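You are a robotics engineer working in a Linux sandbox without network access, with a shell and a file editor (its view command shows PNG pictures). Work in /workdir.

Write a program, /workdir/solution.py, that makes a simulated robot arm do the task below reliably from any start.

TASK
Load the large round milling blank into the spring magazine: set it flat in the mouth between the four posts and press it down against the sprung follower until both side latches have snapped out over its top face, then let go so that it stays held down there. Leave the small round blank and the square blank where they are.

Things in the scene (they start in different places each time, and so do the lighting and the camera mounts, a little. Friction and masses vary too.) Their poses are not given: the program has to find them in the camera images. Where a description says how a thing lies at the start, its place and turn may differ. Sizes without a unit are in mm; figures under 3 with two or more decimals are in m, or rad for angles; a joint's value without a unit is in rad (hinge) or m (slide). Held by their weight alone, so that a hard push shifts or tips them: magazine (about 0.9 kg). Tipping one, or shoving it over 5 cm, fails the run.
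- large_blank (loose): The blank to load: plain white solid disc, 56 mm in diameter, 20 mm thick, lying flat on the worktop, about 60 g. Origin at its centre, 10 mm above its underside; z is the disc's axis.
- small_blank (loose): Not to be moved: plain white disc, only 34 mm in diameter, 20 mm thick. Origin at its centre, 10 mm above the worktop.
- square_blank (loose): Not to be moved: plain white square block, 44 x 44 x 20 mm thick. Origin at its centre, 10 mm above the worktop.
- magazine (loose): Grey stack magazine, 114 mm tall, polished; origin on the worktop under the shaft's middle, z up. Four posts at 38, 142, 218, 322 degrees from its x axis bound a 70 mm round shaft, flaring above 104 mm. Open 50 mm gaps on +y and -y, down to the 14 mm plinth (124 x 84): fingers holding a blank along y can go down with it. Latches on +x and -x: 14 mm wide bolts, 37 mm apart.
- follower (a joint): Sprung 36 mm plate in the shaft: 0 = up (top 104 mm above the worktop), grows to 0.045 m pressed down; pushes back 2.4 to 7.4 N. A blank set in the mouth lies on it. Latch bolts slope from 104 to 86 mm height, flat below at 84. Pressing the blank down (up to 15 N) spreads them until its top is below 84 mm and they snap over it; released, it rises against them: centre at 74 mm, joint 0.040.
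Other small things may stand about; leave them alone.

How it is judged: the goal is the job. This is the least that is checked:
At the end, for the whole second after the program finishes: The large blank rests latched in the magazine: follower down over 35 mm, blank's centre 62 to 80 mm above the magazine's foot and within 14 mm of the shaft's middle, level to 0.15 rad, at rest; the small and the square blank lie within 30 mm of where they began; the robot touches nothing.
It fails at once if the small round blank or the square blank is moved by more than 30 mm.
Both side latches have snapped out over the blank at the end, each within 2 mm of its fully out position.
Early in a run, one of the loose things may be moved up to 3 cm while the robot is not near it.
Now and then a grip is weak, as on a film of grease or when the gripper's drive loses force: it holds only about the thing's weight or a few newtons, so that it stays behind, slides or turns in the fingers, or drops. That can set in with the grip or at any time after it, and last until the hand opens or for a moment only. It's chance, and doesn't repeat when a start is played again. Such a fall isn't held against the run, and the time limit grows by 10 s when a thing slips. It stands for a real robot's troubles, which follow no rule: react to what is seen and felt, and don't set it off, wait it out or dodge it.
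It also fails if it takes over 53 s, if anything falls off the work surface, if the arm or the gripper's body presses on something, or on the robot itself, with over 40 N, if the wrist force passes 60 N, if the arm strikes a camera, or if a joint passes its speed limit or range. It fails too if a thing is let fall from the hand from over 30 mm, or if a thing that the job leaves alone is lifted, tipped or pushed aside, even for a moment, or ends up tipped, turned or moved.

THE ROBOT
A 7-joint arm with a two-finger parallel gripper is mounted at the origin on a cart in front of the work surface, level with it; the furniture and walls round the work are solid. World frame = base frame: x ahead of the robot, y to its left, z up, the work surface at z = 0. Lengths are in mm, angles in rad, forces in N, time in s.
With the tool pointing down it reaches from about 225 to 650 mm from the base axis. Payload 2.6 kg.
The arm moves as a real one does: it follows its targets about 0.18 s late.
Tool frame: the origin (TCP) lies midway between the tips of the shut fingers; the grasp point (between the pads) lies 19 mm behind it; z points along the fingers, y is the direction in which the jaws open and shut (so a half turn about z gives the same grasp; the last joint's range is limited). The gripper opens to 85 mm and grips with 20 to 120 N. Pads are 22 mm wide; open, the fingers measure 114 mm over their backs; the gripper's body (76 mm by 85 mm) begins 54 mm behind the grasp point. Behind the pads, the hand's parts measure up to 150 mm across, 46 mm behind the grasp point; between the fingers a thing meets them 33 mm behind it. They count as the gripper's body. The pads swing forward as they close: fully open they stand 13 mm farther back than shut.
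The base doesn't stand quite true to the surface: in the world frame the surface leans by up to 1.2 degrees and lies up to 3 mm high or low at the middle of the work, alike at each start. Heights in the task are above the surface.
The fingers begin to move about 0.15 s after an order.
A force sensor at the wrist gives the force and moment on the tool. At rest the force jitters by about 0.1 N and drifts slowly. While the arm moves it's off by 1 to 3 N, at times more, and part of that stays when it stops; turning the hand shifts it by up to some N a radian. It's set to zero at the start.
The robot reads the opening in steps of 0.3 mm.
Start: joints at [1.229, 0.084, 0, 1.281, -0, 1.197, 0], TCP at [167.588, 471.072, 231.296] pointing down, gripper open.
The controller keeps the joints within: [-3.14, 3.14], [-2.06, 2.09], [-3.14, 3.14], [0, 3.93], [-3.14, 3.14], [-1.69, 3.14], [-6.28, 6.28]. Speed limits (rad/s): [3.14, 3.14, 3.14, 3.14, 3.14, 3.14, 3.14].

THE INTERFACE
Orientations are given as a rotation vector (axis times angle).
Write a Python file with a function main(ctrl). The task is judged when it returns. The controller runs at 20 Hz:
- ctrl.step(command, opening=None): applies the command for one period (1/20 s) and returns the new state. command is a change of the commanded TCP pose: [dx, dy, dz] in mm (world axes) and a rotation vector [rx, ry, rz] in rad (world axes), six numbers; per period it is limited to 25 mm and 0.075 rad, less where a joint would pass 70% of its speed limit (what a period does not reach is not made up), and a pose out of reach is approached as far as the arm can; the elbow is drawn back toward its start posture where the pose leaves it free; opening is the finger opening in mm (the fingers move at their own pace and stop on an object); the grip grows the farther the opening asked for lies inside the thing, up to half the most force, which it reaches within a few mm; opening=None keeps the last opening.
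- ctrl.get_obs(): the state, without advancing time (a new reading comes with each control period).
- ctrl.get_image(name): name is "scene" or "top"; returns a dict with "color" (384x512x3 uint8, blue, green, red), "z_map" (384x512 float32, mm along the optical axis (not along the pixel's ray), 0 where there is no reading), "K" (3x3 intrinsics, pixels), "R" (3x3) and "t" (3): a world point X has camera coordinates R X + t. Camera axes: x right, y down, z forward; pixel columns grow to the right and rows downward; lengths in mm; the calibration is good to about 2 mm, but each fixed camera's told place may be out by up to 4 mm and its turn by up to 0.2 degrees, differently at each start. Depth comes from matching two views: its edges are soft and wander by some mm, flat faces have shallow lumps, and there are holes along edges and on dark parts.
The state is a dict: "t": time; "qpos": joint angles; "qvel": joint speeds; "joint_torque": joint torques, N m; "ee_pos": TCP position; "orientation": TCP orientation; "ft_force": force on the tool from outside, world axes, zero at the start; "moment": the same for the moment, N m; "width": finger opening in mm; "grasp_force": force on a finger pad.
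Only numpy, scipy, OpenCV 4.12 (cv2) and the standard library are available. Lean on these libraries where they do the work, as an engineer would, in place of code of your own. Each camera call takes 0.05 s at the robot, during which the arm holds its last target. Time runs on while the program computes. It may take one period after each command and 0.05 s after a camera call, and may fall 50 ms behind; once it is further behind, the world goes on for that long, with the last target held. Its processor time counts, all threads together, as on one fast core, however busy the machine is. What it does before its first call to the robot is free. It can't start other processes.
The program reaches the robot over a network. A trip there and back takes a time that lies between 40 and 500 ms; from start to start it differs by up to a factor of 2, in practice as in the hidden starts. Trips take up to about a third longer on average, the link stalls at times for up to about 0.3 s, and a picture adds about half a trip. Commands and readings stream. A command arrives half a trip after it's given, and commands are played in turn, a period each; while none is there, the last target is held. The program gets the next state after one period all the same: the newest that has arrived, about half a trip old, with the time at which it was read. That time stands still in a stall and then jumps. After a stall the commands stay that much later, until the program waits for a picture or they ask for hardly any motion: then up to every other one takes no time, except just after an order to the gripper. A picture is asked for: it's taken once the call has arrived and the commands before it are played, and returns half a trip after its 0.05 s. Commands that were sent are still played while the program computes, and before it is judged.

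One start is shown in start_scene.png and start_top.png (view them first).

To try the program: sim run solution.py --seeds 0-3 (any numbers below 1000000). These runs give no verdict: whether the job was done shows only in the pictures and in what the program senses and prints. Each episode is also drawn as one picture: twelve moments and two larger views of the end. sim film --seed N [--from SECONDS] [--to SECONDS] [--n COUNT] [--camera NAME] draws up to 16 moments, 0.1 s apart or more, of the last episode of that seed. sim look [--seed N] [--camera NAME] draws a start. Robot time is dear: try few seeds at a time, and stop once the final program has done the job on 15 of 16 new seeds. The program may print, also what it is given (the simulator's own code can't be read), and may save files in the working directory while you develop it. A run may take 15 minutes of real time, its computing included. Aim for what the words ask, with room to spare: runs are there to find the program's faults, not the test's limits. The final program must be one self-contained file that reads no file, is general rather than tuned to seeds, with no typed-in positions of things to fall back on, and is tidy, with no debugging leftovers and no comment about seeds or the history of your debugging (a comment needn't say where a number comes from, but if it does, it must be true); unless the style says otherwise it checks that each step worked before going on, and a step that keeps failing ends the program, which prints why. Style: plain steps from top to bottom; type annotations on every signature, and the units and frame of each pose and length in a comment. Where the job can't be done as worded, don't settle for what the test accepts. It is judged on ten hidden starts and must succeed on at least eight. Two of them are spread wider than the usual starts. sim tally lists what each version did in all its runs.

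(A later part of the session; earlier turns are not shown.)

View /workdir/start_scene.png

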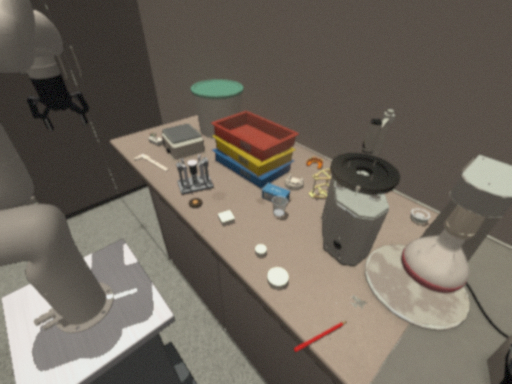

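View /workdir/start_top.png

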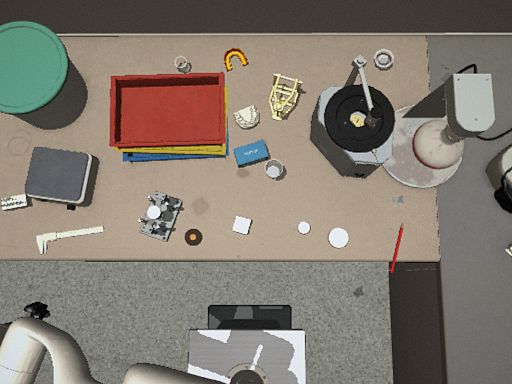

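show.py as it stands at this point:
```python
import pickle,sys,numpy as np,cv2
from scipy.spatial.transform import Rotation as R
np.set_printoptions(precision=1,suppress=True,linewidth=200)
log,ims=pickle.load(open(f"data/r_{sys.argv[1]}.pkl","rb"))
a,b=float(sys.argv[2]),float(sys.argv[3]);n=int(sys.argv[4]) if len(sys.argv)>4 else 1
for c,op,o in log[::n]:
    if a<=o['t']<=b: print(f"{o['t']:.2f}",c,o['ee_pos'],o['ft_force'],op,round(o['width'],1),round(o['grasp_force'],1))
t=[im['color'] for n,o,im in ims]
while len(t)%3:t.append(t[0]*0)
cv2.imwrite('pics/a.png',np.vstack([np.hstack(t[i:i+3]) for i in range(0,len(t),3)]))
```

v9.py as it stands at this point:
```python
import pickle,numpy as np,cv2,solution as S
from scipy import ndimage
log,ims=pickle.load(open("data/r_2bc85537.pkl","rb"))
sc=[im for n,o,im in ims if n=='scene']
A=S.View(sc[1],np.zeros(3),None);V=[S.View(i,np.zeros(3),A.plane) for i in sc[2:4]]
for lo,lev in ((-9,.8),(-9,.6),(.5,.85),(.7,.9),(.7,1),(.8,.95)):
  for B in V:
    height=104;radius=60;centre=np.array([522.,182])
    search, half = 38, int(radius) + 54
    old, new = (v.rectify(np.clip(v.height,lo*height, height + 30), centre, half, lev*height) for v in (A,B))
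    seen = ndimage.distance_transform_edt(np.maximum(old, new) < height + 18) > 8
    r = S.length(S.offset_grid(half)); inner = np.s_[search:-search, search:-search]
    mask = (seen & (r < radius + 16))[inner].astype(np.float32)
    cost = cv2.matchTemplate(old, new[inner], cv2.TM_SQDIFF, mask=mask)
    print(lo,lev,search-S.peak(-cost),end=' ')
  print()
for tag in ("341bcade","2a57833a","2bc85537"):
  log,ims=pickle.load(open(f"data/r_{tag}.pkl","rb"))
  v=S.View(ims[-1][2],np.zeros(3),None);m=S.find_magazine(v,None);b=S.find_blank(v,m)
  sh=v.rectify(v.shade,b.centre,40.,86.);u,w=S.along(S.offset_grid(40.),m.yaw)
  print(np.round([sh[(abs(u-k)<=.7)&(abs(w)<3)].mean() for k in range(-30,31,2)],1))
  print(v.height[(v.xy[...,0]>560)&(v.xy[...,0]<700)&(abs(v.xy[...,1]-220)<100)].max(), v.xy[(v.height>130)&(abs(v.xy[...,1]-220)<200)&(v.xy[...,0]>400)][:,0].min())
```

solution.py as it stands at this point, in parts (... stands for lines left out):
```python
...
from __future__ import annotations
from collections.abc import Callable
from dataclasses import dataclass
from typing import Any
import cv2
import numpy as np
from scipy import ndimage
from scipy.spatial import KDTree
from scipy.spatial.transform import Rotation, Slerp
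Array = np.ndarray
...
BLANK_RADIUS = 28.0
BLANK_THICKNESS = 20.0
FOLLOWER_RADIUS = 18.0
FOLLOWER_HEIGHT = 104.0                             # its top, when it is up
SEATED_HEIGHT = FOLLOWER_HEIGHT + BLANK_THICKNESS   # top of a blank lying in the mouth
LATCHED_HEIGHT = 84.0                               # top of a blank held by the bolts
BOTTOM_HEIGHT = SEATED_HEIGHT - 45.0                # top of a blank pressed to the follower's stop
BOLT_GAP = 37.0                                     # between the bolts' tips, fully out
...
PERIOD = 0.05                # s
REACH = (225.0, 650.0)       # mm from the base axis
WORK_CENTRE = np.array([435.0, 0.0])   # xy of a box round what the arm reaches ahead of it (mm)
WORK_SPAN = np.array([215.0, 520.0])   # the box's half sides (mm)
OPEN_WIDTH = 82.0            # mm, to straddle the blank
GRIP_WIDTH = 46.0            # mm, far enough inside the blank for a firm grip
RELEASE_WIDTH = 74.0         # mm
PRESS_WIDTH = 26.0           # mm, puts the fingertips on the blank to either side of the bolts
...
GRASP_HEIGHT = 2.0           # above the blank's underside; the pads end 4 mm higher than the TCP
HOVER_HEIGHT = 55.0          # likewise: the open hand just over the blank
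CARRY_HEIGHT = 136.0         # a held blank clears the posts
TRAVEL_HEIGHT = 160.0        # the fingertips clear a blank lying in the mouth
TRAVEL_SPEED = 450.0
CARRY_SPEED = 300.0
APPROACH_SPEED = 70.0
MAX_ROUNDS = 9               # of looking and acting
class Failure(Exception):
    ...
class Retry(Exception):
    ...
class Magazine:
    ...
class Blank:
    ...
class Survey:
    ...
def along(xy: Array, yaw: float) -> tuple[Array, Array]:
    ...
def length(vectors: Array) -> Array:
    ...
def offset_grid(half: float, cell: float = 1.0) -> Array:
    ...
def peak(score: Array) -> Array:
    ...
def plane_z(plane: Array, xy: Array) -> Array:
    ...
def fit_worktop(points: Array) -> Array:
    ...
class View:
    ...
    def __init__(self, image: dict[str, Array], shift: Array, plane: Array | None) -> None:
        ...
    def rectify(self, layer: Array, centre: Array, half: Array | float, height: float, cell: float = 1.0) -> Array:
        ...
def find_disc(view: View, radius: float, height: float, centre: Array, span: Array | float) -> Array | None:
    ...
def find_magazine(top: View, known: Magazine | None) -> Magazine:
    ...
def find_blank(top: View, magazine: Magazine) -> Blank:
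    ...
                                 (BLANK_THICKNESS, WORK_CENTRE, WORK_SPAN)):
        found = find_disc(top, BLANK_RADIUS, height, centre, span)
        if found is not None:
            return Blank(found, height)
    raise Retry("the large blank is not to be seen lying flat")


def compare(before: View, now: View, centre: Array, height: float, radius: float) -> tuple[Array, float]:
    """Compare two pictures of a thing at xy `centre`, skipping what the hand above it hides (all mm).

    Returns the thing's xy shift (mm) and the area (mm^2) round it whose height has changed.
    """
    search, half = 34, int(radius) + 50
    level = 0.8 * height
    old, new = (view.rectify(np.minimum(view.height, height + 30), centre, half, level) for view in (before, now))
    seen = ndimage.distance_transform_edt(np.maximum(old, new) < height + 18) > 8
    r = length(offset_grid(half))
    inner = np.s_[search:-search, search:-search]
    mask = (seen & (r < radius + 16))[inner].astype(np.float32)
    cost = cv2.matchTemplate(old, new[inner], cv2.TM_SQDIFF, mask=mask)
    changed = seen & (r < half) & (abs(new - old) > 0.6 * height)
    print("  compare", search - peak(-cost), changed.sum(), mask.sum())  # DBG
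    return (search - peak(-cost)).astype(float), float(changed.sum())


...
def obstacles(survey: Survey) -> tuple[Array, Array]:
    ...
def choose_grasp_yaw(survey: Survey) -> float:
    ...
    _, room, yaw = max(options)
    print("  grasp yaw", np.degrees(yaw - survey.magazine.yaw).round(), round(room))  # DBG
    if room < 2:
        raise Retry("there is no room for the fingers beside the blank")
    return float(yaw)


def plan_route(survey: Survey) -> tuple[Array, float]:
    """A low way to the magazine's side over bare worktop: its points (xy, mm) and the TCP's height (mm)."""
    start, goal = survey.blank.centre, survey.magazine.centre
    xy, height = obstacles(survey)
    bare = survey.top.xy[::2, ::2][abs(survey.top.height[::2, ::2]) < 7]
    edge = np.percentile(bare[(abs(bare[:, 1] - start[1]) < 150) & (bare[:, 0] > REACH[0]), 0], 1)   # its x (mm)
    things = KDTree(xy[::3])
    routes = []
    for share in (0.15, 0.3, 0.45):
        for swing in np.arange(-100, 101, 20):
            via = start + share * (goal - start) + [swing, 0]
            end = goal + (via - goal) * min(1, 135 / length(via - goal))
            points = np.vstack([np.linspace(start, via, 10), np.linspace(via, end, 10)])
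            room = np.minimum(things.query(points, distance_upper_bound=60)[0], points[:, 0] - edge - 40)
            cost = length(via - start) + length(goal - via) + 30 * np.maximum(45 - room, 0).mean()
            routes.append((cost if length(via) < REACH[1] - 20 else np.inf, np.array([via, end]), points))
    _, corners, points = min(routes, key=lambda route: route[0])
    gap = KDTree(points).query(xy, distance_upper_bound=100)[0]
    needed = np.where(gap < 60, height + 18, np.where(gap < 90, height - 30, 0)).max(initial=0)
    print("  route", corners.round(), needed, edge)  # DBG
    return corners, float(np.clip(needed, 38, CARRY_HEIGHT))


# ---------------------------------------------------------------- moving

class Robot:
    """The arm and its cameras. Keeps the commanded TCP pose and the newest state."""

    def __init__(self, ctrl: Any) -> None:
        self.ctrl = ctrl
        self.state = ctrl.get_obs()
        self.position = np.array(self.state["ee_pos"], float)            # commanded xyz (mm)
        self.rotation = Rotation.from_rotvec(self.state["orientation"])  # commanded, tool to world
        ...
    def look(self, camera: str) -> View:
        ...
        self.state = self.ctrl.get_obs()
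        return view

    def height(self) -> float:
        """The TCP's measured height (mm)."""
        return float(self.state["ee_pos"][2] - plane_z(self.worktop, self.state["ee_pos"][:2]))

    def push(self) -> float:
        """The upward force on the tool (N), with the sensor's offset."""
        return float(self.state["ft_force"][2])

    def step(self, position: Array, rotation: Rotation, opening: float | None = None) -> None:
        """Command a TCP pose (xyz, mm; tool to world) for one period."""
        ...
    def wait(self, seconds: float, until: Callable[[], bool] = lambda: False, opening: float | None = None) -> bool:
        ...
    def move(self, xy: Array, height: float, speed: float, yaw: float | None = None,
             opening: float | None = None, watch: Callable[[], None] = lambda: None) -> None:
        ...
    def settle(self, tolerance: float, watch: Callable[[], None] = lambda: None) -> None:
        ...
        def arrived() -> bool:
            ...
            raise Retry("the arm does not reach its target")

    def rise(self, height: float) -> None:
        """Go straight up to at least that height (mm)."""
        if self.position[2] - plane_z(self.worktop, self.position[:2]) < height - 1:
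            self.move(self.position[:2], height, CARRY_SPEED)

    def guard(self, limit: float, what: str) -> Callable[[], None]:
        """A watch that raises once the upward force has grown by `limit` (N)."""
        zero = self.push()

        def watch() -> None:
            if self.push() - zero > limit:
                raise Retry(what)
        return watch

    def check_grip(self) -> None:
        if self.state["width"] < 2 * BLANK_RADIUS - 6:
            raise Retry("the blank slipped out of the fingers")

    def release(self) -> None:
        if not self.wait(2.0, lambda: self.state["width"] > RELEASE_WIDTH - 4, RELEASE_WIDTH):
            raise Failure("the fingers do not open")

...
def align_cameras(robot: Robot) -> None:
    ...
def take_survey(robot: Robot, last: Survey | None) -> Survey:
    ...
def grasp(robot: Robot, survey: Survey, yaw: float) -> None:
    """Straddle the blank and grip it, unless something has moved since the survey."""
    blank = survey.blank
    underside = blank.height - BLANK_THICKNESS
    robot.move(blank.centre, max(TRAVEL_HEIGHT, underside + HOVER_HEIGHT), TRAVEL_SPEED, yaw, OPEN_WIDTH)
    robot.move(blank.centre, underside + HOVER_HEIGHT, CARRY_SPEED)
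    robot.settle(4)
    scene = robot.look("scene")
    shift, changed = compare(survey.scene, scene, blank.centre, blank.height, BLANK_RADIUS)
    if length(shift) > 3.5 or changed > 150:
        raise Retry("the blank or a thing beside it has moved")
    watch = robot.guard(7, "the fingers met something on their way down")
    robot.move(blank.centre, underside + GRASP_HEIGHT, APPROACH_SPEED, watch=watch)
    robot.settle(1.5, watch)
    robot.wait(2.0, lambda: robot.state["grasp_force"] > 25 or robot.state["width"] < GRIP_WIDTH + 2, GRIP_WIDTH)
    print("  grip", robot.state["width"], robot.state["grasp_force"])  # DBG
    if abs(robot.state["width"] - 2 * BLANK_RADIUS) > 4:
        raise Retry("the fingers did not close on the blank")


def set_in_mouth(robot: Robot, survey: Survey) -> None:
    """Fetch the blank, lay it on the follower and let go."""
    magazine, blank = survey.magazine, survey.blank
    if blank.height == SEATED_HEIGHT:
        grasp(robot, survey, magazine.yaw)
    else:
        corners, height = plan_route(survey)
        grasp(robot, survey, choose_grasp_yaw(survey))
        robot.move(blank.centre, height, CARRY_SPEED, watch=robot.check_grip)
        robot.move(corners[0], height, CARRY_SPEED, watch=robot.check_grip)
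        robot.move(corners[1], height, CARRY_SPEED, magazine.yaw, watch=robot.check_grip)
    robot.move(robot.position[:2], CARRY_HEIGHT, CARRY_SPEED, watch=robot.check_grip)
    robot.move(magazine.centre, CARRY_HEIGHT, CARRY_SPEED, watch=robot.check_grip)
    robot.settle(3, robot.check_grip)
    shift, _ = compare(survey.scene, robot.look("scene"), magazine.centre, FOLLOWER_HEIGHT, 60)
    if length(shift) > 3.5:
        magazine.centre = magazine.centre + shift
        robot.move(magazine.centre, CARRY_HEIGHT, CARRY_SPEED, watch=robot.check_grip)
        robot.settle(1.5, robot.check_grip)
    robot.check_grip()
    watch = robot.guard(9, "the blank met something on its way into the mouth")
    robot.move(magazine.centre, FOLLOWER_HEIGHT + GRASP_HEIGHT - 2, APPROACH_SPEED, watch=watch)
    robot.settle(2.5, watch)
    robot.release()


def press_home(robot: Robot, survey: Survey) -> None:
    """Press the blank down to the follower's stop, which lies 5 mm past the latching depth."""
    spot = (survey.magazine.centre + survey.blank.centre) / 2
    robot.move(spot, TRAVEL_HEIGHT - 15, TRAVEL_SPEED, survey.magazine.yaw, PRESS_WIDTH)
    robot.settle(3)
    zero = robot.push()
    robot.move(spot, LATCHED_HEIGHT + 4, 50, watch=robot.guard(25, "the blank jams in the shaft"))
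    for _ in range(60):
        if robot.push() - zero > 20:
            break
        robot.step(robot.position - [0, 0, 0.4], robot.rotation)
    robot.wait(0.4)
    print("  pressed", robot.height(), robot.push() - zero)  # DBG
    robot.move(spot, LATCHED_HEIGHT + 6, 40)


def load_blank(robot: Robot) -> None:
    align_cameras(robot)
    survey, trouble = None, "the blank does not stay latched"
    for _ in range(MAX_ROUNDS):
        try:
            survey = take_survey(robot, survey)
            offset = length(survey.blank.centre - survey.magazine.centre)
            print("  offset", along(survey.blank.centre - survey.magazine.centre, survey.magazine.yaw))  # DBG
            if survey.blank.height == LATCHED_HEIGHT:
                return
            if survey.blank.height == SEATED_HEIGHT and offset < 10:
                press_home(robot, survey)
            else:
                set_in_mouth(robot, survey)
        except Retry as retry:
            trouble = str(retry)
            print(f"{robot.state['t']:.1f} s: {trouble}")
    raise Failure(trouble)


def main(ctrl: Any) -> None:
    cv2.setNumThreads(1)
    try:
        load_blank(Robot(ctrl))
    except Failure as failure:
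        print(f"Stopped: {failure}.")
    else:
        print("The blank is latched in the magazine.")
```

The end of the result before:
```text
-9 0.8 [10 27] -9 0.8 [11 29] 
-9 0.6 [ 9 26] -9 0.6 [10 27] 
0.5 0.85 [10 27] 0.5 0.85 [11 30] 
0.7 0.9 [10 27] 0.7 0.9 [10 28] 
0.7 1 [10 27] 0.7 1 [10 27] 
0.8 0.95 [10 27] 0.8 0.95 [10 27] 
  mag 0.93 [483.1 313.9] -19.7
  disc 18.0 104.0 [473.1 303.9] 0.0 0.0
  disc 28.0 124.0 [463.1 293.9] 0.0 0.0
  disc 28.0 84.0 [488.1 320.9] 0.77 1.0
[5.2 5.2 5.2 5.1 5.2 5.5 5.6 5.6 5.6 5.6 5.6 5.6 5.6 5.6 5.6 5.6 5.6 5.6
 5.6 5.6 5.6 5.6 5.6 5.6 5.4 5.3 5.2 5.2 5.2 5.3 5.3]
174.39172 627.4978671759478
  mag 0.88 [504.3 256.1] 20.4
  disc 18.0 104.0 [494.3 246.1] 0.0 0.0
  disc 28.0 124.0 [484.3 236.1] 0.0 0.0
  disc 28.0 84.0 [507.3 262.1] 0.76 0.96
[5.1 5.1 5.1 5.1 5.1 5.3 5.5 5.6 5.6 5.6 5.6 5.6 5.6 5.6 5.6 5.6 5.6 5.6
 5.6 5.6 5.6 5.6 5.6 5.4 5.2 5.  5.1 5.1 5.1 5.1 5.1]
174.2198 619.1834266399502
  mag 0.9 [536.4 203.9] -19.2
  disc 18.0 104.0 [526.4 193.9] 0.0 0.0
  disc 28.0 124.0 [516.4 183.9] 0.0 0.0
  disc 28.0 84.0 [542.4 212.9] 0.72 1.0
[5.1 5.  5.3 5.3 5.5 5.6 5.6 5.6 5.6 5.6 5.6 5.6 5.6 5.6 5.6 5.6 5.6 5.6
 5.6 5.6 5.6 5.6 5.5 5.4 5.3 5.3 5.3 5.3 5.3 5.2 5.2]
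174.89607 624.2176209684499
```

```bash
cd /workdir; cat > ed.py <<'E'
import re
s=open('solution.py').read()
def rep(a,b):
    global s
    assert s.count(a)==1,(s.count(a),a); s=s.replace(a,b)
def func(name,new):
    global s
    m=re.search(r'^def '+name+r'\(.*?(?=^def |^class |^# ---|\Z)',s,re.S|re.M); s=s[:m.start()]+new.lstrip('\n')+'\n\n'+s[m.end():]
E
cat > e1.py <<'E'
exec(open('ed.py').read())
rep('''    search, half = 34, int(radius) + 50
    level = 0.8 * height
    old, new = (view.rectify(np.minimum(view.height, height + 30), centre, half, level) for view in (before, now))
''','''    search, half = 38, int(radius) + 54
    old, new = (view.rectify(np.clip(view.height, height - 30, height + 30), centre, half, height)
                for view in (before, now))
''')
rep("abs(new - old) > 0.6 * height","abs(new - old) > 12")
rep('''def compare(''','''def bolt_gap(survey: Survey) -> float:
    """Length (mm) of white face that shows between the bolts over a pressed-down blank."""
    shade = survey.top.rectify(survey.top.shade, survey.blank.centre, 40.0, LATCHED_HEIGHT + 2)
    u, _ = along(offset_grid(40.0), survey.magazine.yaw)
    _, v = along(offset_grid(40.0) + survey.blank.centre - survey.magazine.centre, survey.magazine.yaw)
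    steps = np.arange(-33, 34)
    profile = ndimage.mean(shade, np.where(abs(v) < 3, np.round(u), np.inf), steps)
    slope = np.gradient(ndimage.gaussian_filter1d(profile, 1.0))
    return float(steps[np.where(steps > 10, slope, 0).argmin()] - steps[np.where(steps < -10, slope, 0).argmax()])


def compare(''')
func('plan_route','''
def plan_route(survey: Survey) -> tuple[Array, float]:
    """A low way to the magazine's side over bare worktop: two corners (xy, mm) and the TCP's height (mm)."""
    start, goal = survey.blank.centre, survey.magazine.centre
    xy, height = obstacles(survey)
    things, tall_things = KDTree(xy), KDTree(xy[(height > 70) & (length(xy - goal) > 75)])
    bare = survey.top.xy[abs(survey.top.height) < 7]
    edge = np.percentile(bare[(abs(bare[:, 1] - start[1]) < 150) & (bare[:, 0] > REACH[0]), 0], 1)   # x of the front
    routes = []
    for share in (0.1, 0.25, 0.4):
        for swing in range(-100, 101, 20):
            via = start + share * (goal - start) + [swing, 0]
            end = goal + (via - goal) * min(1, 160 / length(via - goal))
            low = np.vstack([np.linspace(start, via, 10), np.linspace(via, end, 10)])
            whole = np.vstack([low, np.linspace(end, goal, 10)])
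            room_below = np.minimum(things.query(low, distance_upper_bound=60)[0], low[:, 0] - edge - 40)
            room_beside = np.minimum(tall_things.query(whole, distance_upper_bound=120)[0],
                                     REACH[1] + 90 - length(whole))
            cost = (length(via - start) + length(goal - via) + 20 * np.maximum(45 - room_below, 0).mean()
                    + 200 * np.maximum(100 - room_beside, 0).mean())
            routes.append((cost, np.array([via, end]), low))
    _, corners, low = min(routes, key=lambda route: route[0])
    # The blank and the pads pass within 55 mm of the way; the knuckles, 50 mm higher, within 85 mm.
    gap = KDTree(low).query(xy, distance_upper_bound=100)[0]
    needed = np.select([gap < 55, gap < 85], [height + 18, height - 30]).max(initial=0)
    print("  route", corners.round(), needed, edge)  # DBG
    return corners, float(np.clip(needed, 38, CARRY_HEIGHT))
''')
func('press_home','''
def put_down(robot: Robot, spot: Array) -> None:
    """Lay the held blank on the worktop at xy `spot` (mm), feeling for it: the blank may hang askew."""
    robot.rise(CARRY_HEIGHT + 10)
    robot.move(spot, CARRY_HEIGHT + 10, CARRY_SPEED)
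    robot.move(spot, GRASP_HEIGHT + 30, CARRY_SPEED)
    robot.settle(3)
    robot.lower(GRASP_HEIGHT, 20, 4)
    robot.release()


def press_home(robot: Robot, survey: Survey) -> None:
    """Press the blank down to the follower's stop, which lies 5 mm past the latching depth."""
    spot = (survey.magazine.centre + survey.blank.centre) / 2
    robot.move(spot, TRAVEL_HEIGHT - 15, TRAVEL_SPEED, survey.magazine.yaw, PRESS_WIDTH)
    robot.settle(3)
    zero = robot.push()
    watch = robot.guard(25, "the blank jams in the shaft")
    robot.move(spot, LATCHED_HEIGHT + 1, 45, watch=watch)
    robot.wait(1.0, lambda: robot.height() < LATCHED_HEIGHT + 8)
    watch()
    # Here the bolts are spread and only the follower pushes back, with 7.4 N at most.
    stopped = robot.lower(BOTTOM_HEIGHT - 14, 8, 12 - (robot.push() - zero))
    depth = robot.height()
    print("  pressed", robot.height(), robot.push() - zero)  # DBG
    robot.move(spot, LATCHED_HEIGHT + 6, 50)
    if not stopped or depth > LATCHED_HEIGHT:
        raise Retry("the blank did not go down to the follower's stop")
''')
rep('''    def guard(self''','''    def lower(self, height: float, speed: float, force: float) -> bool:
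        """Sink toward height (mm) at speed (mm/s); returns whether `force` (N) more push stopped it."""
        limit = self.push() + force
        while self.push() < limit and self.commanded_height() > height:
            self.step(self.position - [0, 0, speed * PERIOD], self.rotation)
        return self.wait(0.4, lambda: self.push() >= limit)

    def guard(self''')
rep('''    def push(self)''','''    def commanded_height(self) -> float:
        return float(self.position[2] - plane_z(self.worktop, self.position[:2]))

    def push(self)''')
rep("if self.position[2] - plane_z(self.worktop, self.position[:2]) < height - 1:","if self.commanded_height() < height - 1:")
rep('''    def check_grip(self) -> None:
        if self.state["width"] < 2 * BLANK_RADIUS - 6:
''','''    def holds_blank(self) -> bool:
        return bool(abs(self.state["width"] - 2 * BLANK_RADIUS) < 6)

    def check_grip(self) -> None:
        if not self.holds_blank():
''')
rep('''    if abs(robot.state["width"] - 2 * BLANK_RADIUS) > 4:
''','''    if not robot.holds_blank():
''')
func('load_blank','''
def load_blank(robot: Robot) -> None:
    align_cameras(robot)
    survey, free_spot, trouble = None, None, "the blank does not stay latched"
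    for _ in range(MAX_ROUNDS):
        try:
            if robot.holds_blank():
                put_down(robot, free_spot)
            survey = take_survey(robot, survey)
            offset = length(survey.blank.centre - survey.magazine.centre)
            print("  offset", np.round(along(survey.blank.centre - survey.magazine.centre, survey.magazine.yaw), 1))  # DBG
            if survey.blank.height == BLANK_THICKNESS:
                free_spot = survey.blank.centre
            if survey.blank.height == LATCHED_HEIGHT:
                print("  gap", bolt_gap(survey))  # DBG
                if bolt_gap(survey) < BOLT_GAP + 4:
                    return
                press_home(robot, survey)
            elif survey.blank.height == SEATED_HEIGHT and offset < 10:
                press_home(robot, survey)
            else:
                set_in_mouth(robot, survey)
        except Retry as retry:
            trouble = str(retry)
            print(f"{robot.state['t']:.1f} s: {trouble}")
    raise Failure(trouble)
''')
open('solution.py','w').write(s)
E
python3 e1.py; cat solution.py wrap_tail.py > dev.py; sim run dev.py --seeds 3-10 > o1.txt; grep -v -E "disc .* 0.0 [0-9.]+$|^    \[|drawn" o1.txt
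```

```text
seed 3: ran (28.83 s, 0.37 s of it while the program computed)
  peaks (forces smoothed over 0.04 s; joint_speed as a share of its limit): {'wrist_N': 19.33, 'joint_speed': 0.28}
  printed:
      disc 28.0 20.0 [488.  -8.] 0.86 1.0
      disc 28.0 20.0 [488.  -3.] 0.78 1.0
      disc 28.0 20.0 [487.  -8.] 0.86 1.0
      shifts {'top': array([0.        , 2.5       , 0.41530029]), 'scene': array([ 0.        , -2.5       , -0.41530029])} [ 4.63062145e-03 -1.61591369e-02 -5.79937045e+00]
      mag 0.82 [452.6 186.7] 5.2
      disc 18.0 104.0 [454.6 189.7] 0.89 1.0
      disc 28.0 20.0 [488.  -6.] 0.86 1.0
      offset [  15.5 -198. ]
      route [[485.  14.]
     [482.  32.]] 0.0 345.57290443423335
      grasp yaw 0.0 59
      compare [1 1] 0 5258.0
      grip 54.108000000000004 63.90264630317688
    7.4 s: the blank slipped out of the fingers
      mag 0.81 [451.7 186.9] 4.7
      disc 18.0 104.0 [454.7 189.9] 0.89 0.9
      disc 28.0 20.0 [468.  -7.] 0.86 1.0
      offset [  -2.9 -197.3]
      route [[467.  13.]
     [465.  30.]] 0.0 344.9488720206703
      grasp yaw 0.0 40
      compare [0 1] 0 5205.0
      grip 54.108000000000004 63.676103353500366
      compare [-1  0] 155 13944.0
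      mag 0.86 [450.1 186.9] 6.2
      disc 28.0 124.0 [453.7 189.9] 0.91 0.96
      offset [-1.   0.1]
      pressed 83.9501828543162 12.954501310091636
      mag 0.88 [449.5 186.5] 4.5
      disc 28.0 84.0 [455.7 190.9] 0.79 0.98
      offset [1.1 0.9]
      gap 36.0
    The blank is latched in the magazine.
    log 0fa9cbcc
seed 4: ran (32.5 s, 0.37 s of it while the program computed)
  peaks (forces smoothed over 0.04 s; joint_speed as a share of its limit): {'wrist_N': 19.02, 'joint_speed': 0.31}
  printed:
      disc 28.0 20.0 [ 383. -260.] 0.79 1.0
      disc 28.0 20.0 [ 386. -260.] 0.81 1.0
      disc 28.0 20.0 [ 383. -260.] 0.79 1.0
      shifts {'top': array([1.5       , 0.        , 1.72717493]), 'scene': array([-1.5       ,  0.        , -1.72717493])} [ 0.00426201 -0.01369244 -2.88561037]
      mag 0.86 [457.4 226.6] -18.4
      disc 18.0 104.0 [458.4 228.6] 0.85 1.0
      disc 28.0 20.0 [ 385. -260.] 0.8 1.0
      offset [  84.5 -486.8]
      route [[ 443. -138.]
     [ 452.   69.]] 40.276604 342.5572936342576
      grasp yaw 0.0 100
      compare [1 0] 0 3439.0
      grip 53.784000000000006 63.482712507247925
    8.2 s: the blank slipped out of the fingers
      mag 0.92 [457.6 226.6] -18.4
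      disc 18.0 104.0 [458.6 228.6] 0.85 1.0
      disc 28.0 20.0 [ 376. -245.] 0.81 1.0
      offset [  70.8 -475.5]
      route [[449. -56.]
     [453.  69.]] 40.15299 343.2381724428753
      grasp yaw 0.0 100
      compare [-1  2] 0 3347.0
      grip 53.784000000000006 63.399513959884644
      compare [0 2] 211 14350.0
      mag 0.92 [457.6 226.7] -17.3
      disc 28.0 124.0 [460.6 228.6] 0.86 1.0
      offset [1.9 0.6]
      pressed 80.79924489230993 13.272883481130194
      mag 0.89 [457. 226.] -18.0
      disc 18.0 104.0 [447. 216.] 0.0 -0.0
      disc 28.0 84.0 [462.6 228.6] 0.75 1.0
      offset [3.8 1.2]
      gap 38.0
    The blank is latched in the magazine.
    log 6e3b112c
seed 5: ran (13.16 s, 1.05 s of it while the program computed)
  peaks (forces smoothed over 0.04 s; joint_speed as a share of its limit): {'wrist_N': 0.96, 'joint_speed': 0.34}
  printed:
      disc 28.0 20.0 [ 534. -220.] 0.83 1.0
      disc 28.0 20.0 [ 537. -218.] 0.79 1.0
      disc 28.0 20.0 [ 534. -220.] 0.83 1.0
      shifts {'top': array([1.5       , 1.        , 1.92747283]), 'scene': array([-1.5       , -1.        , -1.92747283])} [ 2.85298236e-03 -1.40596705e-02 -4.29838440e+00]
      mag 0.84 [447.4 210. ] -9.2
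      disc 18.0 104.0 [449.4 212. ] 0.87 1.0
      disc 28.0 20.0 [ 535. -219.] 0.83 1.0
      offset [ 153.4 -411.8]
      route [[ 434. -111.]
     [ 442.   52.]] 219.67824 346.705865156877
      grasp yaw -23.0 19
      compare [ 19 -13] 1558 4285.0
    5.0 s: the blank or a thing beside it has moved
      mag 0.81 [447.3 210.3] -9.4
      disc 18.0 104.0 [449.3 212.3] 0.87 0.92
      disc 28.0 20.0 [ 554. -233.] 0.83 1.0
      offset [ 175.7 -422.3]
      route [[412. -55.]
     [427.  54.]] 356.32465 348.01981004660314
      grasp yaw 0.0 0
    7.9 s: there is no room for the fingers beside the blank
      mag 0.86 [445.7 210.6] -10.0
      disc 18.0 104.0 [449.7 212.6] 0.87 0.99
      disc 28.0 20.0 [ 554. -233.] 0.83 1.0
      offset [ 180.2 -420.7]
      route [[412. -55.]
     [428.  54.]] 357.97305 346.7544377853857
      grasp yaw 0.0 0
    8.4 s: there is no room for the fingers beside the blank
      mag 0.88 [447.6 210.5] -8.5
      disc 18.0 104.0 [449.6 212.5] 0.87 0.98
      disc 28.0 20.0 [ 554. -233.] 0.83 1.0
      offset [ 169.  -425.2]
      route [[412. -55.]
     [427.  54.]] 353.81332 346.9730748275623
      grasp yaw 0.0 0
    8.9 s: there is no room for the fingers beside the blank
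      mag 0.84 [447.2 210.4] -8.6
      disc 18.0 104.0 [449.2 212.4] 0.87 1.0
      disc 28.0 20.0 [ 554. -233.] 0.83 1.0
      offset [ 170.3 -424.7]
      route [[412. -55.]
     [427.  54.]] 354.34253 345.97336199715926
      grasp yaw 0.0 0
    9.5 s: there is no room for the fingers beside the blank
      mag 0.83 [447.8 209.2] -8.1
      disc 18.0 104.0 [449.8 212.2] 0.87 0.86
      disc 28.0 20.0 [ 554. -233.] 0.83 1.0
      offset [ 166.1 -426. ]
      route [[412. -55.]
     [428.  54.]] 356.33987 346.9566160497485
      grasp yaw 0.0 0
    10.0 s: there is no room for the fingers beside the blank
      mag 0.84 [447.3 209.7] -8.7
      disc 18.0 104.0 [449.3 212.7] 0.87 0.99
      disc 28.0 20.0 [ 554. -233.] 0.83 1.0
      offset [ 170.6 -424.9]
      route [[412. -55.]
     [427.  54.]] 357.106 346.7461312797633
      grasp yaw 0.0 0
    10.6 s: there is no room for the fingers beside the blank
      mag 0.84 [446.9 209.4] -8.9
      disc 18.0 104.0 [449.9 212.4] 0.87 0.94
      disc 28.0 20.0 [ 554. -233.] 0.83 1.0
      offset [ 172.  -423.9]
      route [[412. -55.]
     [428.  54.]] 357.51205 346.99638550403193
      grasp yaw 0.0 0
    11.1 s: there is no room for the fingers beside the blank
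      mag 0.85 [448.4 210.2] -9.5
      disc 18.0 104.0 [449.4 212.2] 0.87 1.0
      disc 28.0 20.0 [ 554. -233.] 0.83 1.0
      offset [ 176.9 -421.7]
      route [[412. -55.]
     [427.  54.]] 348.67358 347.9062607227956
      grasp yaw 0.0 0
    11.7 s: there is no room for the fingers beside the blank
    Stopped: there is no room for the fingers beside the blank.
    log 3ebf3d0a
seed 6: ran (22.0 s, 0.2 s of it while the program computed)
  peaks (forces smoothed over 0.04 s; joint_speed as a share of its limit): {'wrist_N': 20.68, 'joint_speed': 0.38}
  printed:
      disc 28.0 20.0 [ 407. -139.] 0.83 1.0
      disc 28.0 20.0 [ 408. -136.] 0.81 1.0
      disc 28.0 20.0 [ 407. -139.] 0.83 1.0
      shifts {'top': array([ 0.5       ,  1.5       , -0.63670132]), 'scene': array([-0.5       , -1.5       ,  0.63670132])} [ 0.00643727 -0.01390879 -1.60548021]
      mag 0.81 [512.5 109. ] -4.6
      disc 18.0 104.0 [515.5 112. ] 0.85 0.79
      disc 28.0 20.0 [ 408. -138.] 0.82 1.0
      offset [ -87.1 -257.9]
      route [[491. -38.]
     [491. -38.]] 0.0 348.0319990378392
      grasp yaw 0.0 44
      compare [0 1] 0 4842.0
      grip 53.784000000000006 62.96610116958618
      compare [-1  0] 96 13910.0
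      mag 0.89 [514.3 108.2] -5.1
      disc 28.0 124.0 [514.5 112. ] 0.87 0.96
      offset [-1.  -0.1]
      pressed 78.36148574988152 12.016798143969808
      mag 0.89 [511.9 107.8] -4.9
      disc 18.0 104.0 [501.9  97.8] 0.0 -0.0
      disc 28.0 84.0 [516.5 113. ] 0.73 0.95
      offset [0.9 1.1]
      gap 36.0
    The blank is latched in the magazine.
    log 74e03a64
seed 7: ran (25.56 s, 0.2 s of it while the program computed)
  peaks (forces smoothed over 0.04 s; joint_speed as a share of its limit): {'wrist_N': 17.31, 'joint_speed': 0.4}
  printed:
      disc 28.0 20.0 [ 484. -110.] 0.83 1.0
      disc 28.0 20.0 [ 481. -110.] 0.8 1.0
      disc 28.0 20.0 [ 484. -110.] 0.83 0.99
      shifts {'top': array([-1.5       ,  0.        , -2.12150752]), 'scene': array([1.5       , 0.        , 2.12150752])} [ 0.00650694 -0.0123789  -2.25451378]
      mag 0.87 [508.6 249.9] -11.3
      disc 18.0 104.0 [511.6 252.9] 0.9 0.88
      disc 28.0 20.0 [ 483. -110.] 0.83 0.99
      offset [  43.2 -361.5]
      route [[490. -19.]
     [499.  93.]] 0.0 347.0591291892349
      grasp yaw 0.0 53
      compare [-1  1] 0 4853.0
      grip 53.784000000000006 63.210872411727905
      compare [23  7] 4457 15057.0
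      mag 0.9 [530.3 257.8] -14.2
      disc 28.0 124.0 [533.6 259.9] 0.9 0.98
      offset [-1.  -0.2]
      pressed 78.83495733013326 12.646294091693992
      mag 0.91 [530.9 258.2] -14.3
      disc 18.0 104.0 [520.9 248.2] 0.0 -0.0
      disc 28.0 84.0 [535.6 260.9] 0.76 1.0
      offset [0.7 1.2]
      gap 37.0
    The blank is latched in the magazine.
    log fe74cdac
seed 8: ran (31.37 s, 0.36 s of it while the program computed)
  peaks (forces smoothed over 0.04 s; joint_speed as a share of its limit): {'wrist_N': 23.22, 'joint_speed': 0.33}
  printed:
      disc 28.0 20.0 [ 394. -246.] 0.82 1.0
      disc 28.0 20.0 [ 397. -244.] 0.81 1.0
      disc 28.0 20.0 [ 394. -246.] 0.81 1.0
      shifts {'top': array([1.5       , 1.        , 2.66339556]), 'scene': array([-1.5       , -1.        , -2.66339556])} [ 0.00525916 -0.01313091 -2.83968205]
      mag 0.82 [465.6 241.1] 11.8
      disc 18.0 104.0 [469.6 245.1] 0.87 0.73
      disc 28.0 20.0 [ 395. -245.] 0.82 1.0
      offset [-172.9 -464.6]
      route [[505. -49.]
     [489.  86.]] 37.1289 345.15793175452444
      grasp yaw 0.0 81
      compare [18  4] 1476 5705.0
    5.8 s: the blank or a thing beside it has moved
      mag 0.84 [466.1 243.8] 12.3
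      disc 18.0 104.0 [469.1 245.8] 0.88 0.81
      disc 28.0 20.0 [ 412. -240.] 0.81 1.0
      offset [-159.3 -462.5]
      route [[515. -46.]
     [494.  88.]] 34.302864 344.7420867297355
      grasp yaw 0.0 62
      compare [1 0] 0 5776.0
      grip 53.784000000000006 63.28738331794739
      compare [0 0] 90 14147.0
      mag 0.92 [466.8 242.2] 11.9
      disc 28.0 124.0 [471.1 245.8] 0.88 1.0
      offset [ 2.  -0.4]
      pressed 80.17349181182593 13.3155203929638
      mag 0.89 [466.7 242.7] 12.4
      disc 28.0 84.0 [473.1 246.8] 0.76 0.96
      offset [4.1 0.1]
      gap 36.0
    The blank is latched in the magazine.
    log 95204026
seed 9: ran (27.66 s, 0.3 s of it while the program computed)
  peaks (forces smoothed over 0.04 s; joint_speed as a share of its limit): {'wrist_N': 16.01, 'joint_speed': 0.63}
  printed:
      disc 28.0 20.0 [ 606. -130.] 0.87 1.0
      disc 28.0 20.0 [ 599. -127.] 0.79 1.0
      disc 28.0 20.0 [ 606. -130.] 0.87 1.0
      shifts {'top': array([-3.5       ,  1.5       ,  2.61159792]), 'scene': array([ 3.5       , -1.5       , -2.61159792])} [ 0.006388   -0.01184049 -4.34621286]
      mag 0.78 [451.1  95.7] 10.5
      disc 18.0 104.0 [452.1  97.7] 0.89 0.98
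      disc 28.0 20.0 [ 603. -128.] 0.87 1.0
      offset [ 107.1 -249.5]
      route [[485. -72.]
     [483. -59.]] 220.25874 348.09914777476024
      grasp yaw -60.0 21
      compare [-10  20] 1888 4219.0
    4.8 s: the blank or a thing beside it has moved
      mag 0.81 [450.4  95. ] 10.8
      disc 18.0 104.0 [452.4  98. ] 0.89 0.97
      disc 28.0 20.0 [ 589. -108.] 0.86 1.0
      offset [  95.5 -228. ]
      route [[495. -87.]
     [488. -58.]] 58.184566 347.7527753819293
      grasp yaw 68.0 18
      compare [ 0 -1] 0 5649.0
      grip 53.784000000000006 64.23728942871094
      compare [0 1] 113 13733.0
      mag 0.84 [451.8  95.7] 9.5
      disc 28.0 124.0 [453.4 101. ] 0.89 0.98
      offset [1.5 2.8]
      pressed 80.92400355074962 12.142697917018248
      mag 0.86 [449.8  95.6] 11.5
      disc 18.0 104.0 [439.8  85.6] 0.0 -0.0
      disc 28.0 84.0 [455.4 101. ] 0.74 1.0
      offset [3.5 2.3]
      gap 36.0
    The blank is latched in the magazine.
    log 9eb93b0e
seed 10: ran (24.02 s, 0.26 s of it while the program computed)
  peaks (forces smoothed over 0.04 s; joint_speed as a share of its limit): {'wrist_N': 21.59, 'joint_speed': 0.3}
  printed:
      disc 28.0 20.0 [ 579. -110.] 0.87 1.0
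      disc 28.0 20.0 [ 580. -109.] 0.78 1.0
      disc 28.0 20.0 [ 579. -110.] 0.87 1.0
      shifts {'top': array([0.5       , 0.5       , 0.98814934]), 'scene': array([-0.5       , -0.5       , -0.98814934])} [ 0.00336615 -0.0107734  -0.70008426]
      mag 0.88 [474.8 216.5] -16.2
      disc 18.0 104.0 [475.8 219.5] 0.88 0.98
      disc 28.0 20.0 [ 579. -110.] 0.87 1.0
      offset [ 191.1 -287.6]
      route [[549. -77.]
     [514.  64.]] 40.194374 347.1987270977965
      grasp yaw -53.0 21
      compare [0 0] 0 4194.0
      grip 53.784000000000006 63.94086241722107
      compare [-12  11] 4181 15137.0
      mag 0.89 [459.5 227.6] -17.8
      disc 28.0 124.0 [465.8 232.5] 0.89 0.96
      offset [1.3 2.5]
      pressed 78.37160177753728 13.17215869361273
      mag 0.92 [460.1 226.5] -15.8
      disc 18.0 104.0 [450.1 216.5] 0.0 -0.0
      disc 28.0 84.0 [469.8 232.5] 0.78 0.93
      offset [5.2 3.6]
      gap 38.0
    The blank is latched in the magazine.
    log f20a5e24
8 run
```

```bash
cd /workdir; cat > v10.py <<'E'
import pickle,sys,numpy as np,cv2,solution as S
def pic(tag,k,c):
    log,ims=pickle.load(open(f"data/r_{tag}.pkl","rb"))
    c=np.array(c);out=[]
    for name in('top','scene'):
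        im=[i for n,o,i in ims if n==name][k if name=='top' else k-1]
        v=S.View(im,np.zeros(3),None)
        a=np.full((600,600,3),255,'u1')
        m=(v.height>7)&(abs(v.xy-c).max(-1)<148)
        P=v.xy[m]-c;h=v.height[m];col=cv2.applyColorMap((h/300*255).clip(0,255).astype('u1'),cv2.COLORMAP_TURBO)[:,0]
        for i in np.argsort(h): cv2.circle(a,(int(300-2*P[i,1]),int(300-2*P[i,0])),2,tuple(map(int,col[i])),-1)
        for r in(28,45,57,75):cv2.circle(a,(300,300),2*r,(0,0,0),1)
        out.append(a)
        r=S.length(P)
        print(name,[(lo,round(float(r[(h>lo)&(h<lo+25)&(r>38)].min(initial=999)))) for lo in range(0,375,25)])
    im=[i for n,o,i in ims if n=='top'][k];q=im['K']@(im['R']@np.append(c,0)+im['t']);u,w=(q[:2]/q[2]).astype(int)
    out.append(cv2.resize(im['color'][w-60:w+60,u-60:u+60],(600,600),interpolation=cv2.INTER_CUBIC))
    return np.hstack(out)
cv2.imwrite('pics/a.png',np.vstack([pic('3ebf3d0a',3,(553,-234)),pic('9eb93b0e',2,(606,-130))]))
E
python3 v10.py
```

View /workdir/pics/a.png

```bash
cd /workdir; python3 show.py 0fa9cbcc 5.5 8.3 2;python3 show.py 6e3b112c 6.3 9 2; ls pics
```

```text
top [(0, 44), (25, 44), (50, 46), (75, 46), (100, 46), (125, 45), (150, 45), (175, 45), (200, 48), (225, 44), (250, 46), (275, 92), (300, 87), (325, 84), (350, 84)]
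scene [(0, 39), (25, 41), (50, 38), (75, 38), (100, 39), (125, 38), (150, 38), (175, 38), (200, 38), (225, 38), (250, 38), (275, 38), (300, 38), (325, 38), (350, 38)]
top [(0, 47), (25, 54), (50, 96), (75, 96), (100, 95), (125, 95), (150, 93), (175, 88), (200, 82), (225, 79), (250, 83), (275, 149), (300, 141), (325, 138), (350, 138)]
scene [(0, 64), (25, 62), (50, 70), (75, 88), (100, 88), (125, 87), (150, 88), (175, 86), (200, 78), (225, 73), (250, 92), (275, 149), (300, 134), (325, 133), (350, 133)]
```

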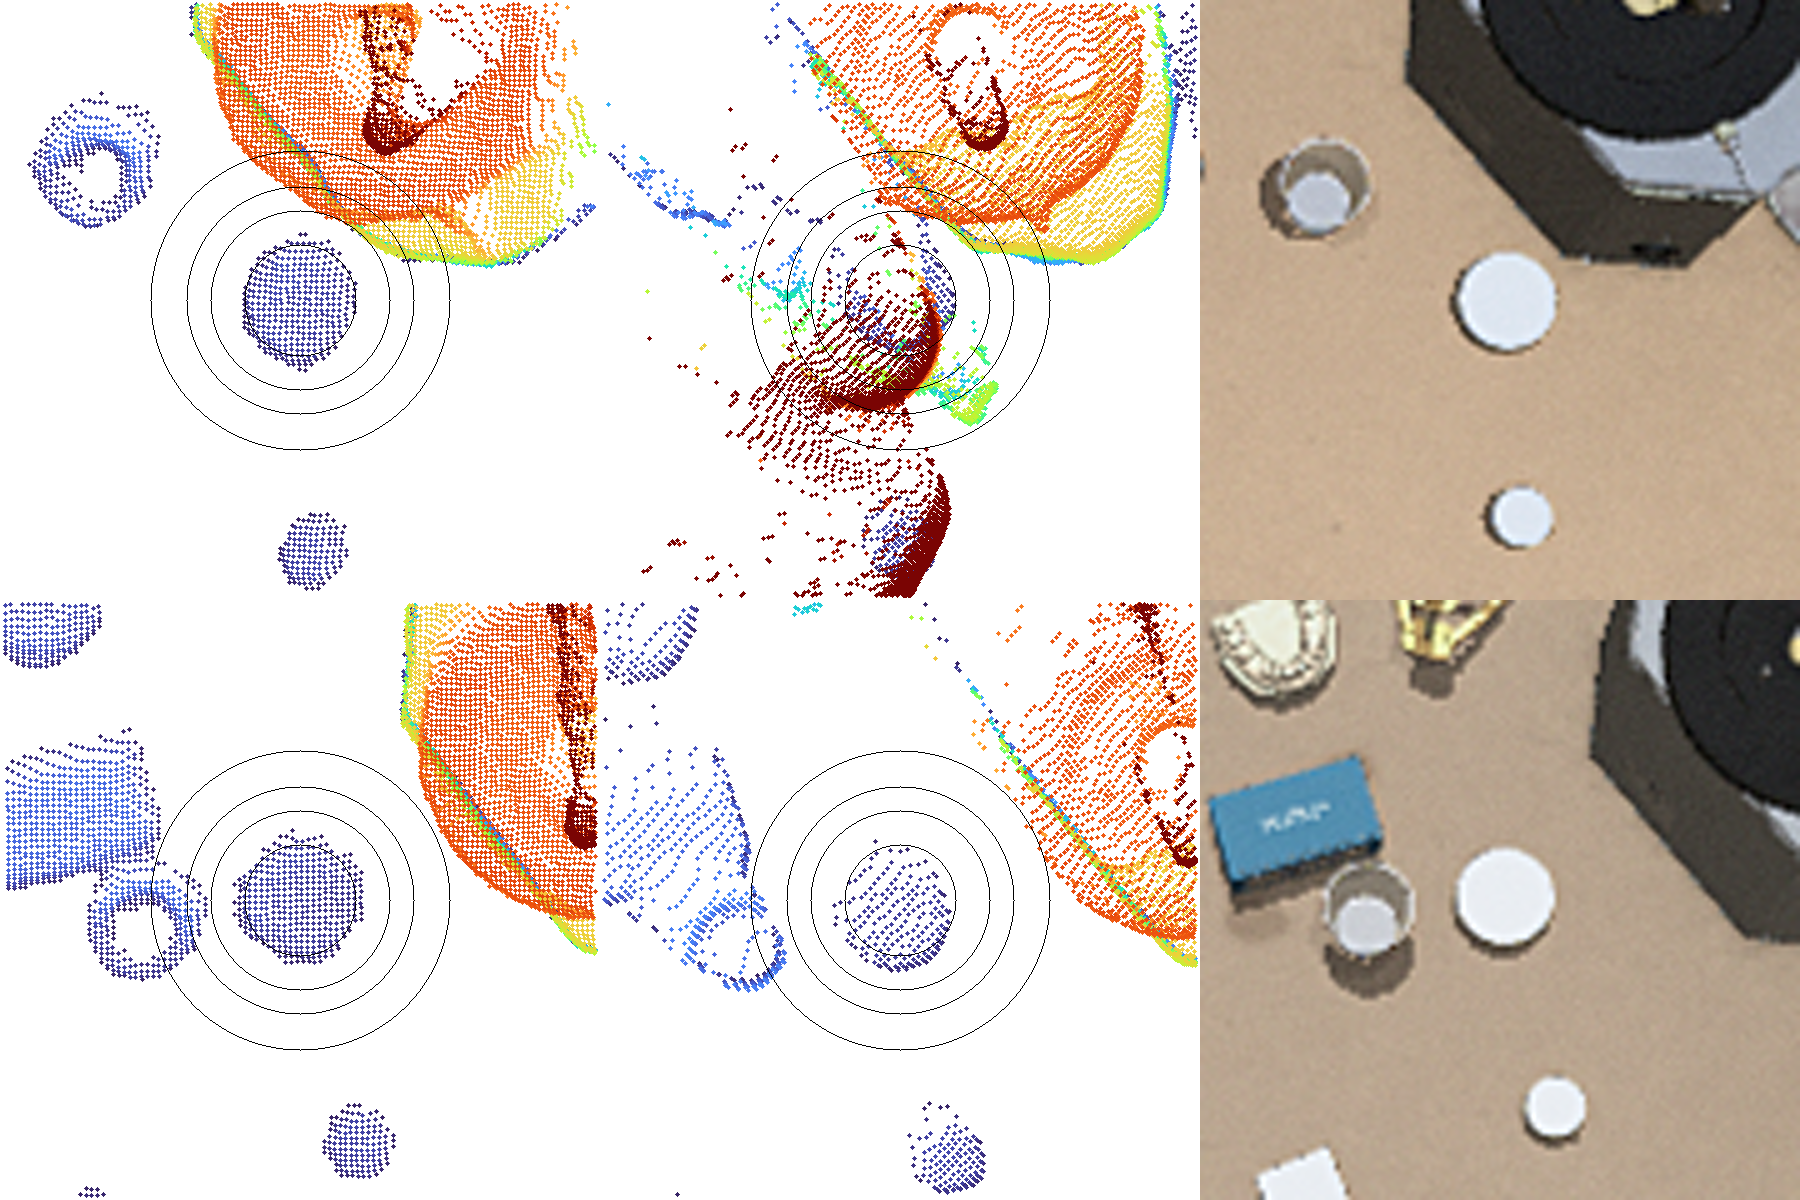

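```text
5.58 [488.   -6.   10.3] [488.2  -6.   32.4] [ 0.4 -0.7  0.1] None 82.0 0.0
5.68 [488.  -6.   5.] [488.1  -6.   25.2] [-0.1 -0.5  0.3] None 82.0 0.0
5.78 [488.  -6.   1.] [488.1  -6.   18.5] [ 0.2 -1.  -0.2] None 82.0 0.0
5.88 [488.   -6.   -1.2] [488.   -6.   12.4] [-0.4  0.1 -0.2] None 82.0 0.0
5.98 [488.   -6.   -1.4] [487.9  -6.    7. ] [-0.1 -0.4 -0.1] None 82.0 0.0
6.08 [488.   -6.   -1.4] [487.9  -6.    3.1] [ 0.1 -0.8 -0.1] None 82.0 0.0
6.17 [488.   -6.   -1.4] [487.8  -6.    0.2] [-0.  -0.9 -0.1] None 82.0 0.0
6.28 [488.   -6.   -1.4] [487.8  -6.   -1. ] [ 0.1 -0.6 -0.3] 46.0 82.0 0.0
6.38 [488.   -6.   -1.4] [487.9  -6.   -1.4] [ 0.2 -0.6 -0.1] 46.0 82.0 0.0
6.47 [488.   -6.   -1.4] [487.9  -6.   -1.4] [ 0.  -0.7 -0.1] 46.0 82.0 0.0
6.58 [488.   -6.   -1.4] [488.   -6.   -1.4] [ 0.2 -0.6 -0.1] 46.0 78.4 0.0
6.68 [488.   -6.   -1.4] [488.   -6.   -1.4] [ 0.  -0.5 -0. ] 46.0 64.8 0.0
6.78 [488.   -6.   -1.4] [488.6  -5.9  -0.7] [ 1.3 -0.6 -0.3] 46.0 54.1 63.9
6.88 [488.   -6.    4.2] [488.5  -5.9  -0.9] [-0.1 -0.6  2.1] None 54.1 64.4
6.98 [488.   -6.   16.6] [488.5  -5.9  -0.9] [-0.2 -0.4  2.2] None 54.1 64.4
7.08 [488.   -6.   28.9] [487.9  -6.   -0.8] [ 0.3 -0.8 -0.8] None 55.7 2.4
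7.18 [488.   -6.   34.6] [487.4  -6.    3.4] [-0.  -0.5 -1.1] None 55.7 2.0
7.28 [487.1  -0.9  34.5] [487.4  -5.9  12. ] [-0.  -0.4 -0.9] None 55.7 1.4
7.32 [485.5   8.5  34.3] [487.6  -5.9  16.7] [-0.2 -0.6 -0.3] None 55.4 1.8
7.48 [484.9  12.1  36. ] [488.5  -5.5  31.2] [ 0.5 -0.9  0.4] None 46.0 0.0
7.58 [484.9  12.1  48.7] [487.9  -2.7  33.8] [ 0.3 -1.2 -0.1] None 46.0 0.0
7.68 [484.9  12.1  69.8] [486.8   2.7  34.3] [-0.3 -1.1 -0. ] None 46.0 0.0
7.78 [484.9  12.1  95.3] [485.4   8.7  35.1] [-0.3 -0.7 -0.6] None 46.0 0.0
7.88 [484.9  12.1 120.7] [484.3  11.4  41.2] [-0.  -0.8 -0.4] None 46.0 0.0
7.97 [484.9  12.1 141.8] [484.2  12.   54. ] [-0.5 -0.3 -1. ] None 46.0 0.0
8.07 [484.9  12.1 154.5] [484.6  12.2  74.7] [ 0.7 -0.9 -0.3] None 46.0 0.0
8.18 [483.6  13.3 156.2] [485.2  12.3 101. ] [-0.2 -1.4 -0.1] None 46.0 0.0
8.28 [473.9  22.  156. ] [485.7  12.3 124.5] [-0.3 -0.3  1. ] None 46.0 0.0
6.33 [ 385.  -260.    29.1] [ 385.2 -260.1   49.3] [-0.2  1.9  0.2] None 82.0 0.0
6.43 [ 385.  -260.    22.3] [ 385.2 -260.1   43.9] [ 0.   1.8 -0.4] None 82.0 0.0
6.53 [ 385.  -260.    16.1] [ 385.1 -260.1   37.7] [ 0.8  2.  -0.1] None 82.0 0.0
6.63 [ 385.  -260.    10.7] [ 385.1 -260.1   31. ] [ 0.5  1.8 -0. ] None 82.0 0.0
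6.73 [ 385.  -260.     6.8] [ 385.1 -260.    24.3] [ 0.2  2.7 -0.1] None 82.0 0.0
6.83 [ 385.  -260.     4.6] [ 385. -260.   18.] [ 0.7  2.1 -0.2] None 82.0 0.0
6.93 [ 385.  -260.     4.3] [ 384.9 -260.    12.5] [1.  2.5 0.3] None 82.0 0.0
7.03 [ 385.  -260.     4.3] [ 384.9 -259.9    8.3] [ 0.4  1.9 -0.1] None 82.0 0.0
7.13 [ 385.  -260.     4.3] [ 384.8 -259.9    5.7] [ 0.6  1.8 -0.2] None 82.0 0.0
7.22 [ 385.  -260.     4.3] [ 384.8 -259.9    4.7] [ 0.4  1.8 -0.1] 46.0 82.0 0.0
7.33 [ 385.  -260.     4.3] [ 384.9 -260.     4.4] [0.7 1.9 0.1] 46.0 82.0 0.0
7.43 [ 385.  -260.     4.3] [ 385.  -260.     4.3] [0.5 2.  0.1] 46.0 82.0 0.0
7.53 [ 385.  -260.     4.3] [ 385.  -260.     4.3] [0.5 1.9 0. ] 46.0 70.6 0.0
7.63 [ 385.  -260.     4.3] [ 385.  -260.     4.3] [1.  4.3 2.3] 46.0 56.4 1.4
7.73 [ 385. -260.    6.] [ 385.5 -260.3    4.9] [0.3 2.2 3.7] None 53.8 64.1
7.83 [ 385.  -260.    16.4] [ 385.5 -260.3    4.9] [0.3 2.1 2.5] None 53.8 64.0
7.93 [ 385.  -260.    30.5] [ 385.3 -260.2    4.8] [ 0.4  2.2 -1. ] None 55.4 17.0
8.03 [ 385.  -260.    40.9] [ 384.7 -259.7    6.5] [ 0.5  2.1 -0.6] None 55.7 2.6
8.12 [ 385.7 -258.4   42.6] [ 384.5 -259.6   13.2] [ 0.6  1.7 -0.9] None 55.7 1.6
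8.22 [ 391.1 -247.3   42.4] [ 384.8 -259.7   24.6] [0.8 1.8 0.2] None 49.9 0.0
8.33 [ 391.1 -247.3   49.1] [ 385.4 -260.1   35.9] [0.3 2.4 0.4] None 46.0 0.0
8.43 [ 391.1 -247.3   66.2] [ 386.6 -258.1   40.8] [-0.4  1.2  0.3] None 46.0 0.0
8.53 [ 391.1 -247.3   89.6] [ 389.  -252.    42.8] [-0.3  2.  -0.7] None 46.0 0.0
8.63 [ 391.1 -247.3  115. ] [ 390.  -248.2   48.4] [ 0.1  1.8 -1.5] None 46.0 0.0
8.72 [ 391.1 -247.3  138.4] [ 390.4 -247.1   60.5] [ 0.5  2.5 -0.9] None 46.0 0.0
8.83 [ 391.1 -247.3  155.5] [ 390.9 -247.    82.2] [ 0.5  3.1 -0.8] None 46.0 0.0
8.93 [ 391.1 -247.3  162.2] [ 391.5 -247.3  106. ] [1.4 2.8 0.1] None 46.0 0.0
a.png
b.png
film_17_10.png
film_17_3.png
film_17_4.png
film_17_5.png
film_17_6.png
film_17_7.png
film_17_8.png
film_17_9.png
film_4_0.png
film_4_1.png
film_4_2.png
film_4_3.png
film_6_0.png
film_6_1.png
film_9_0.png
film_9_1.png
film_9_2.png
part_0_1.png
part_1_1.png
part_2_0.png
```

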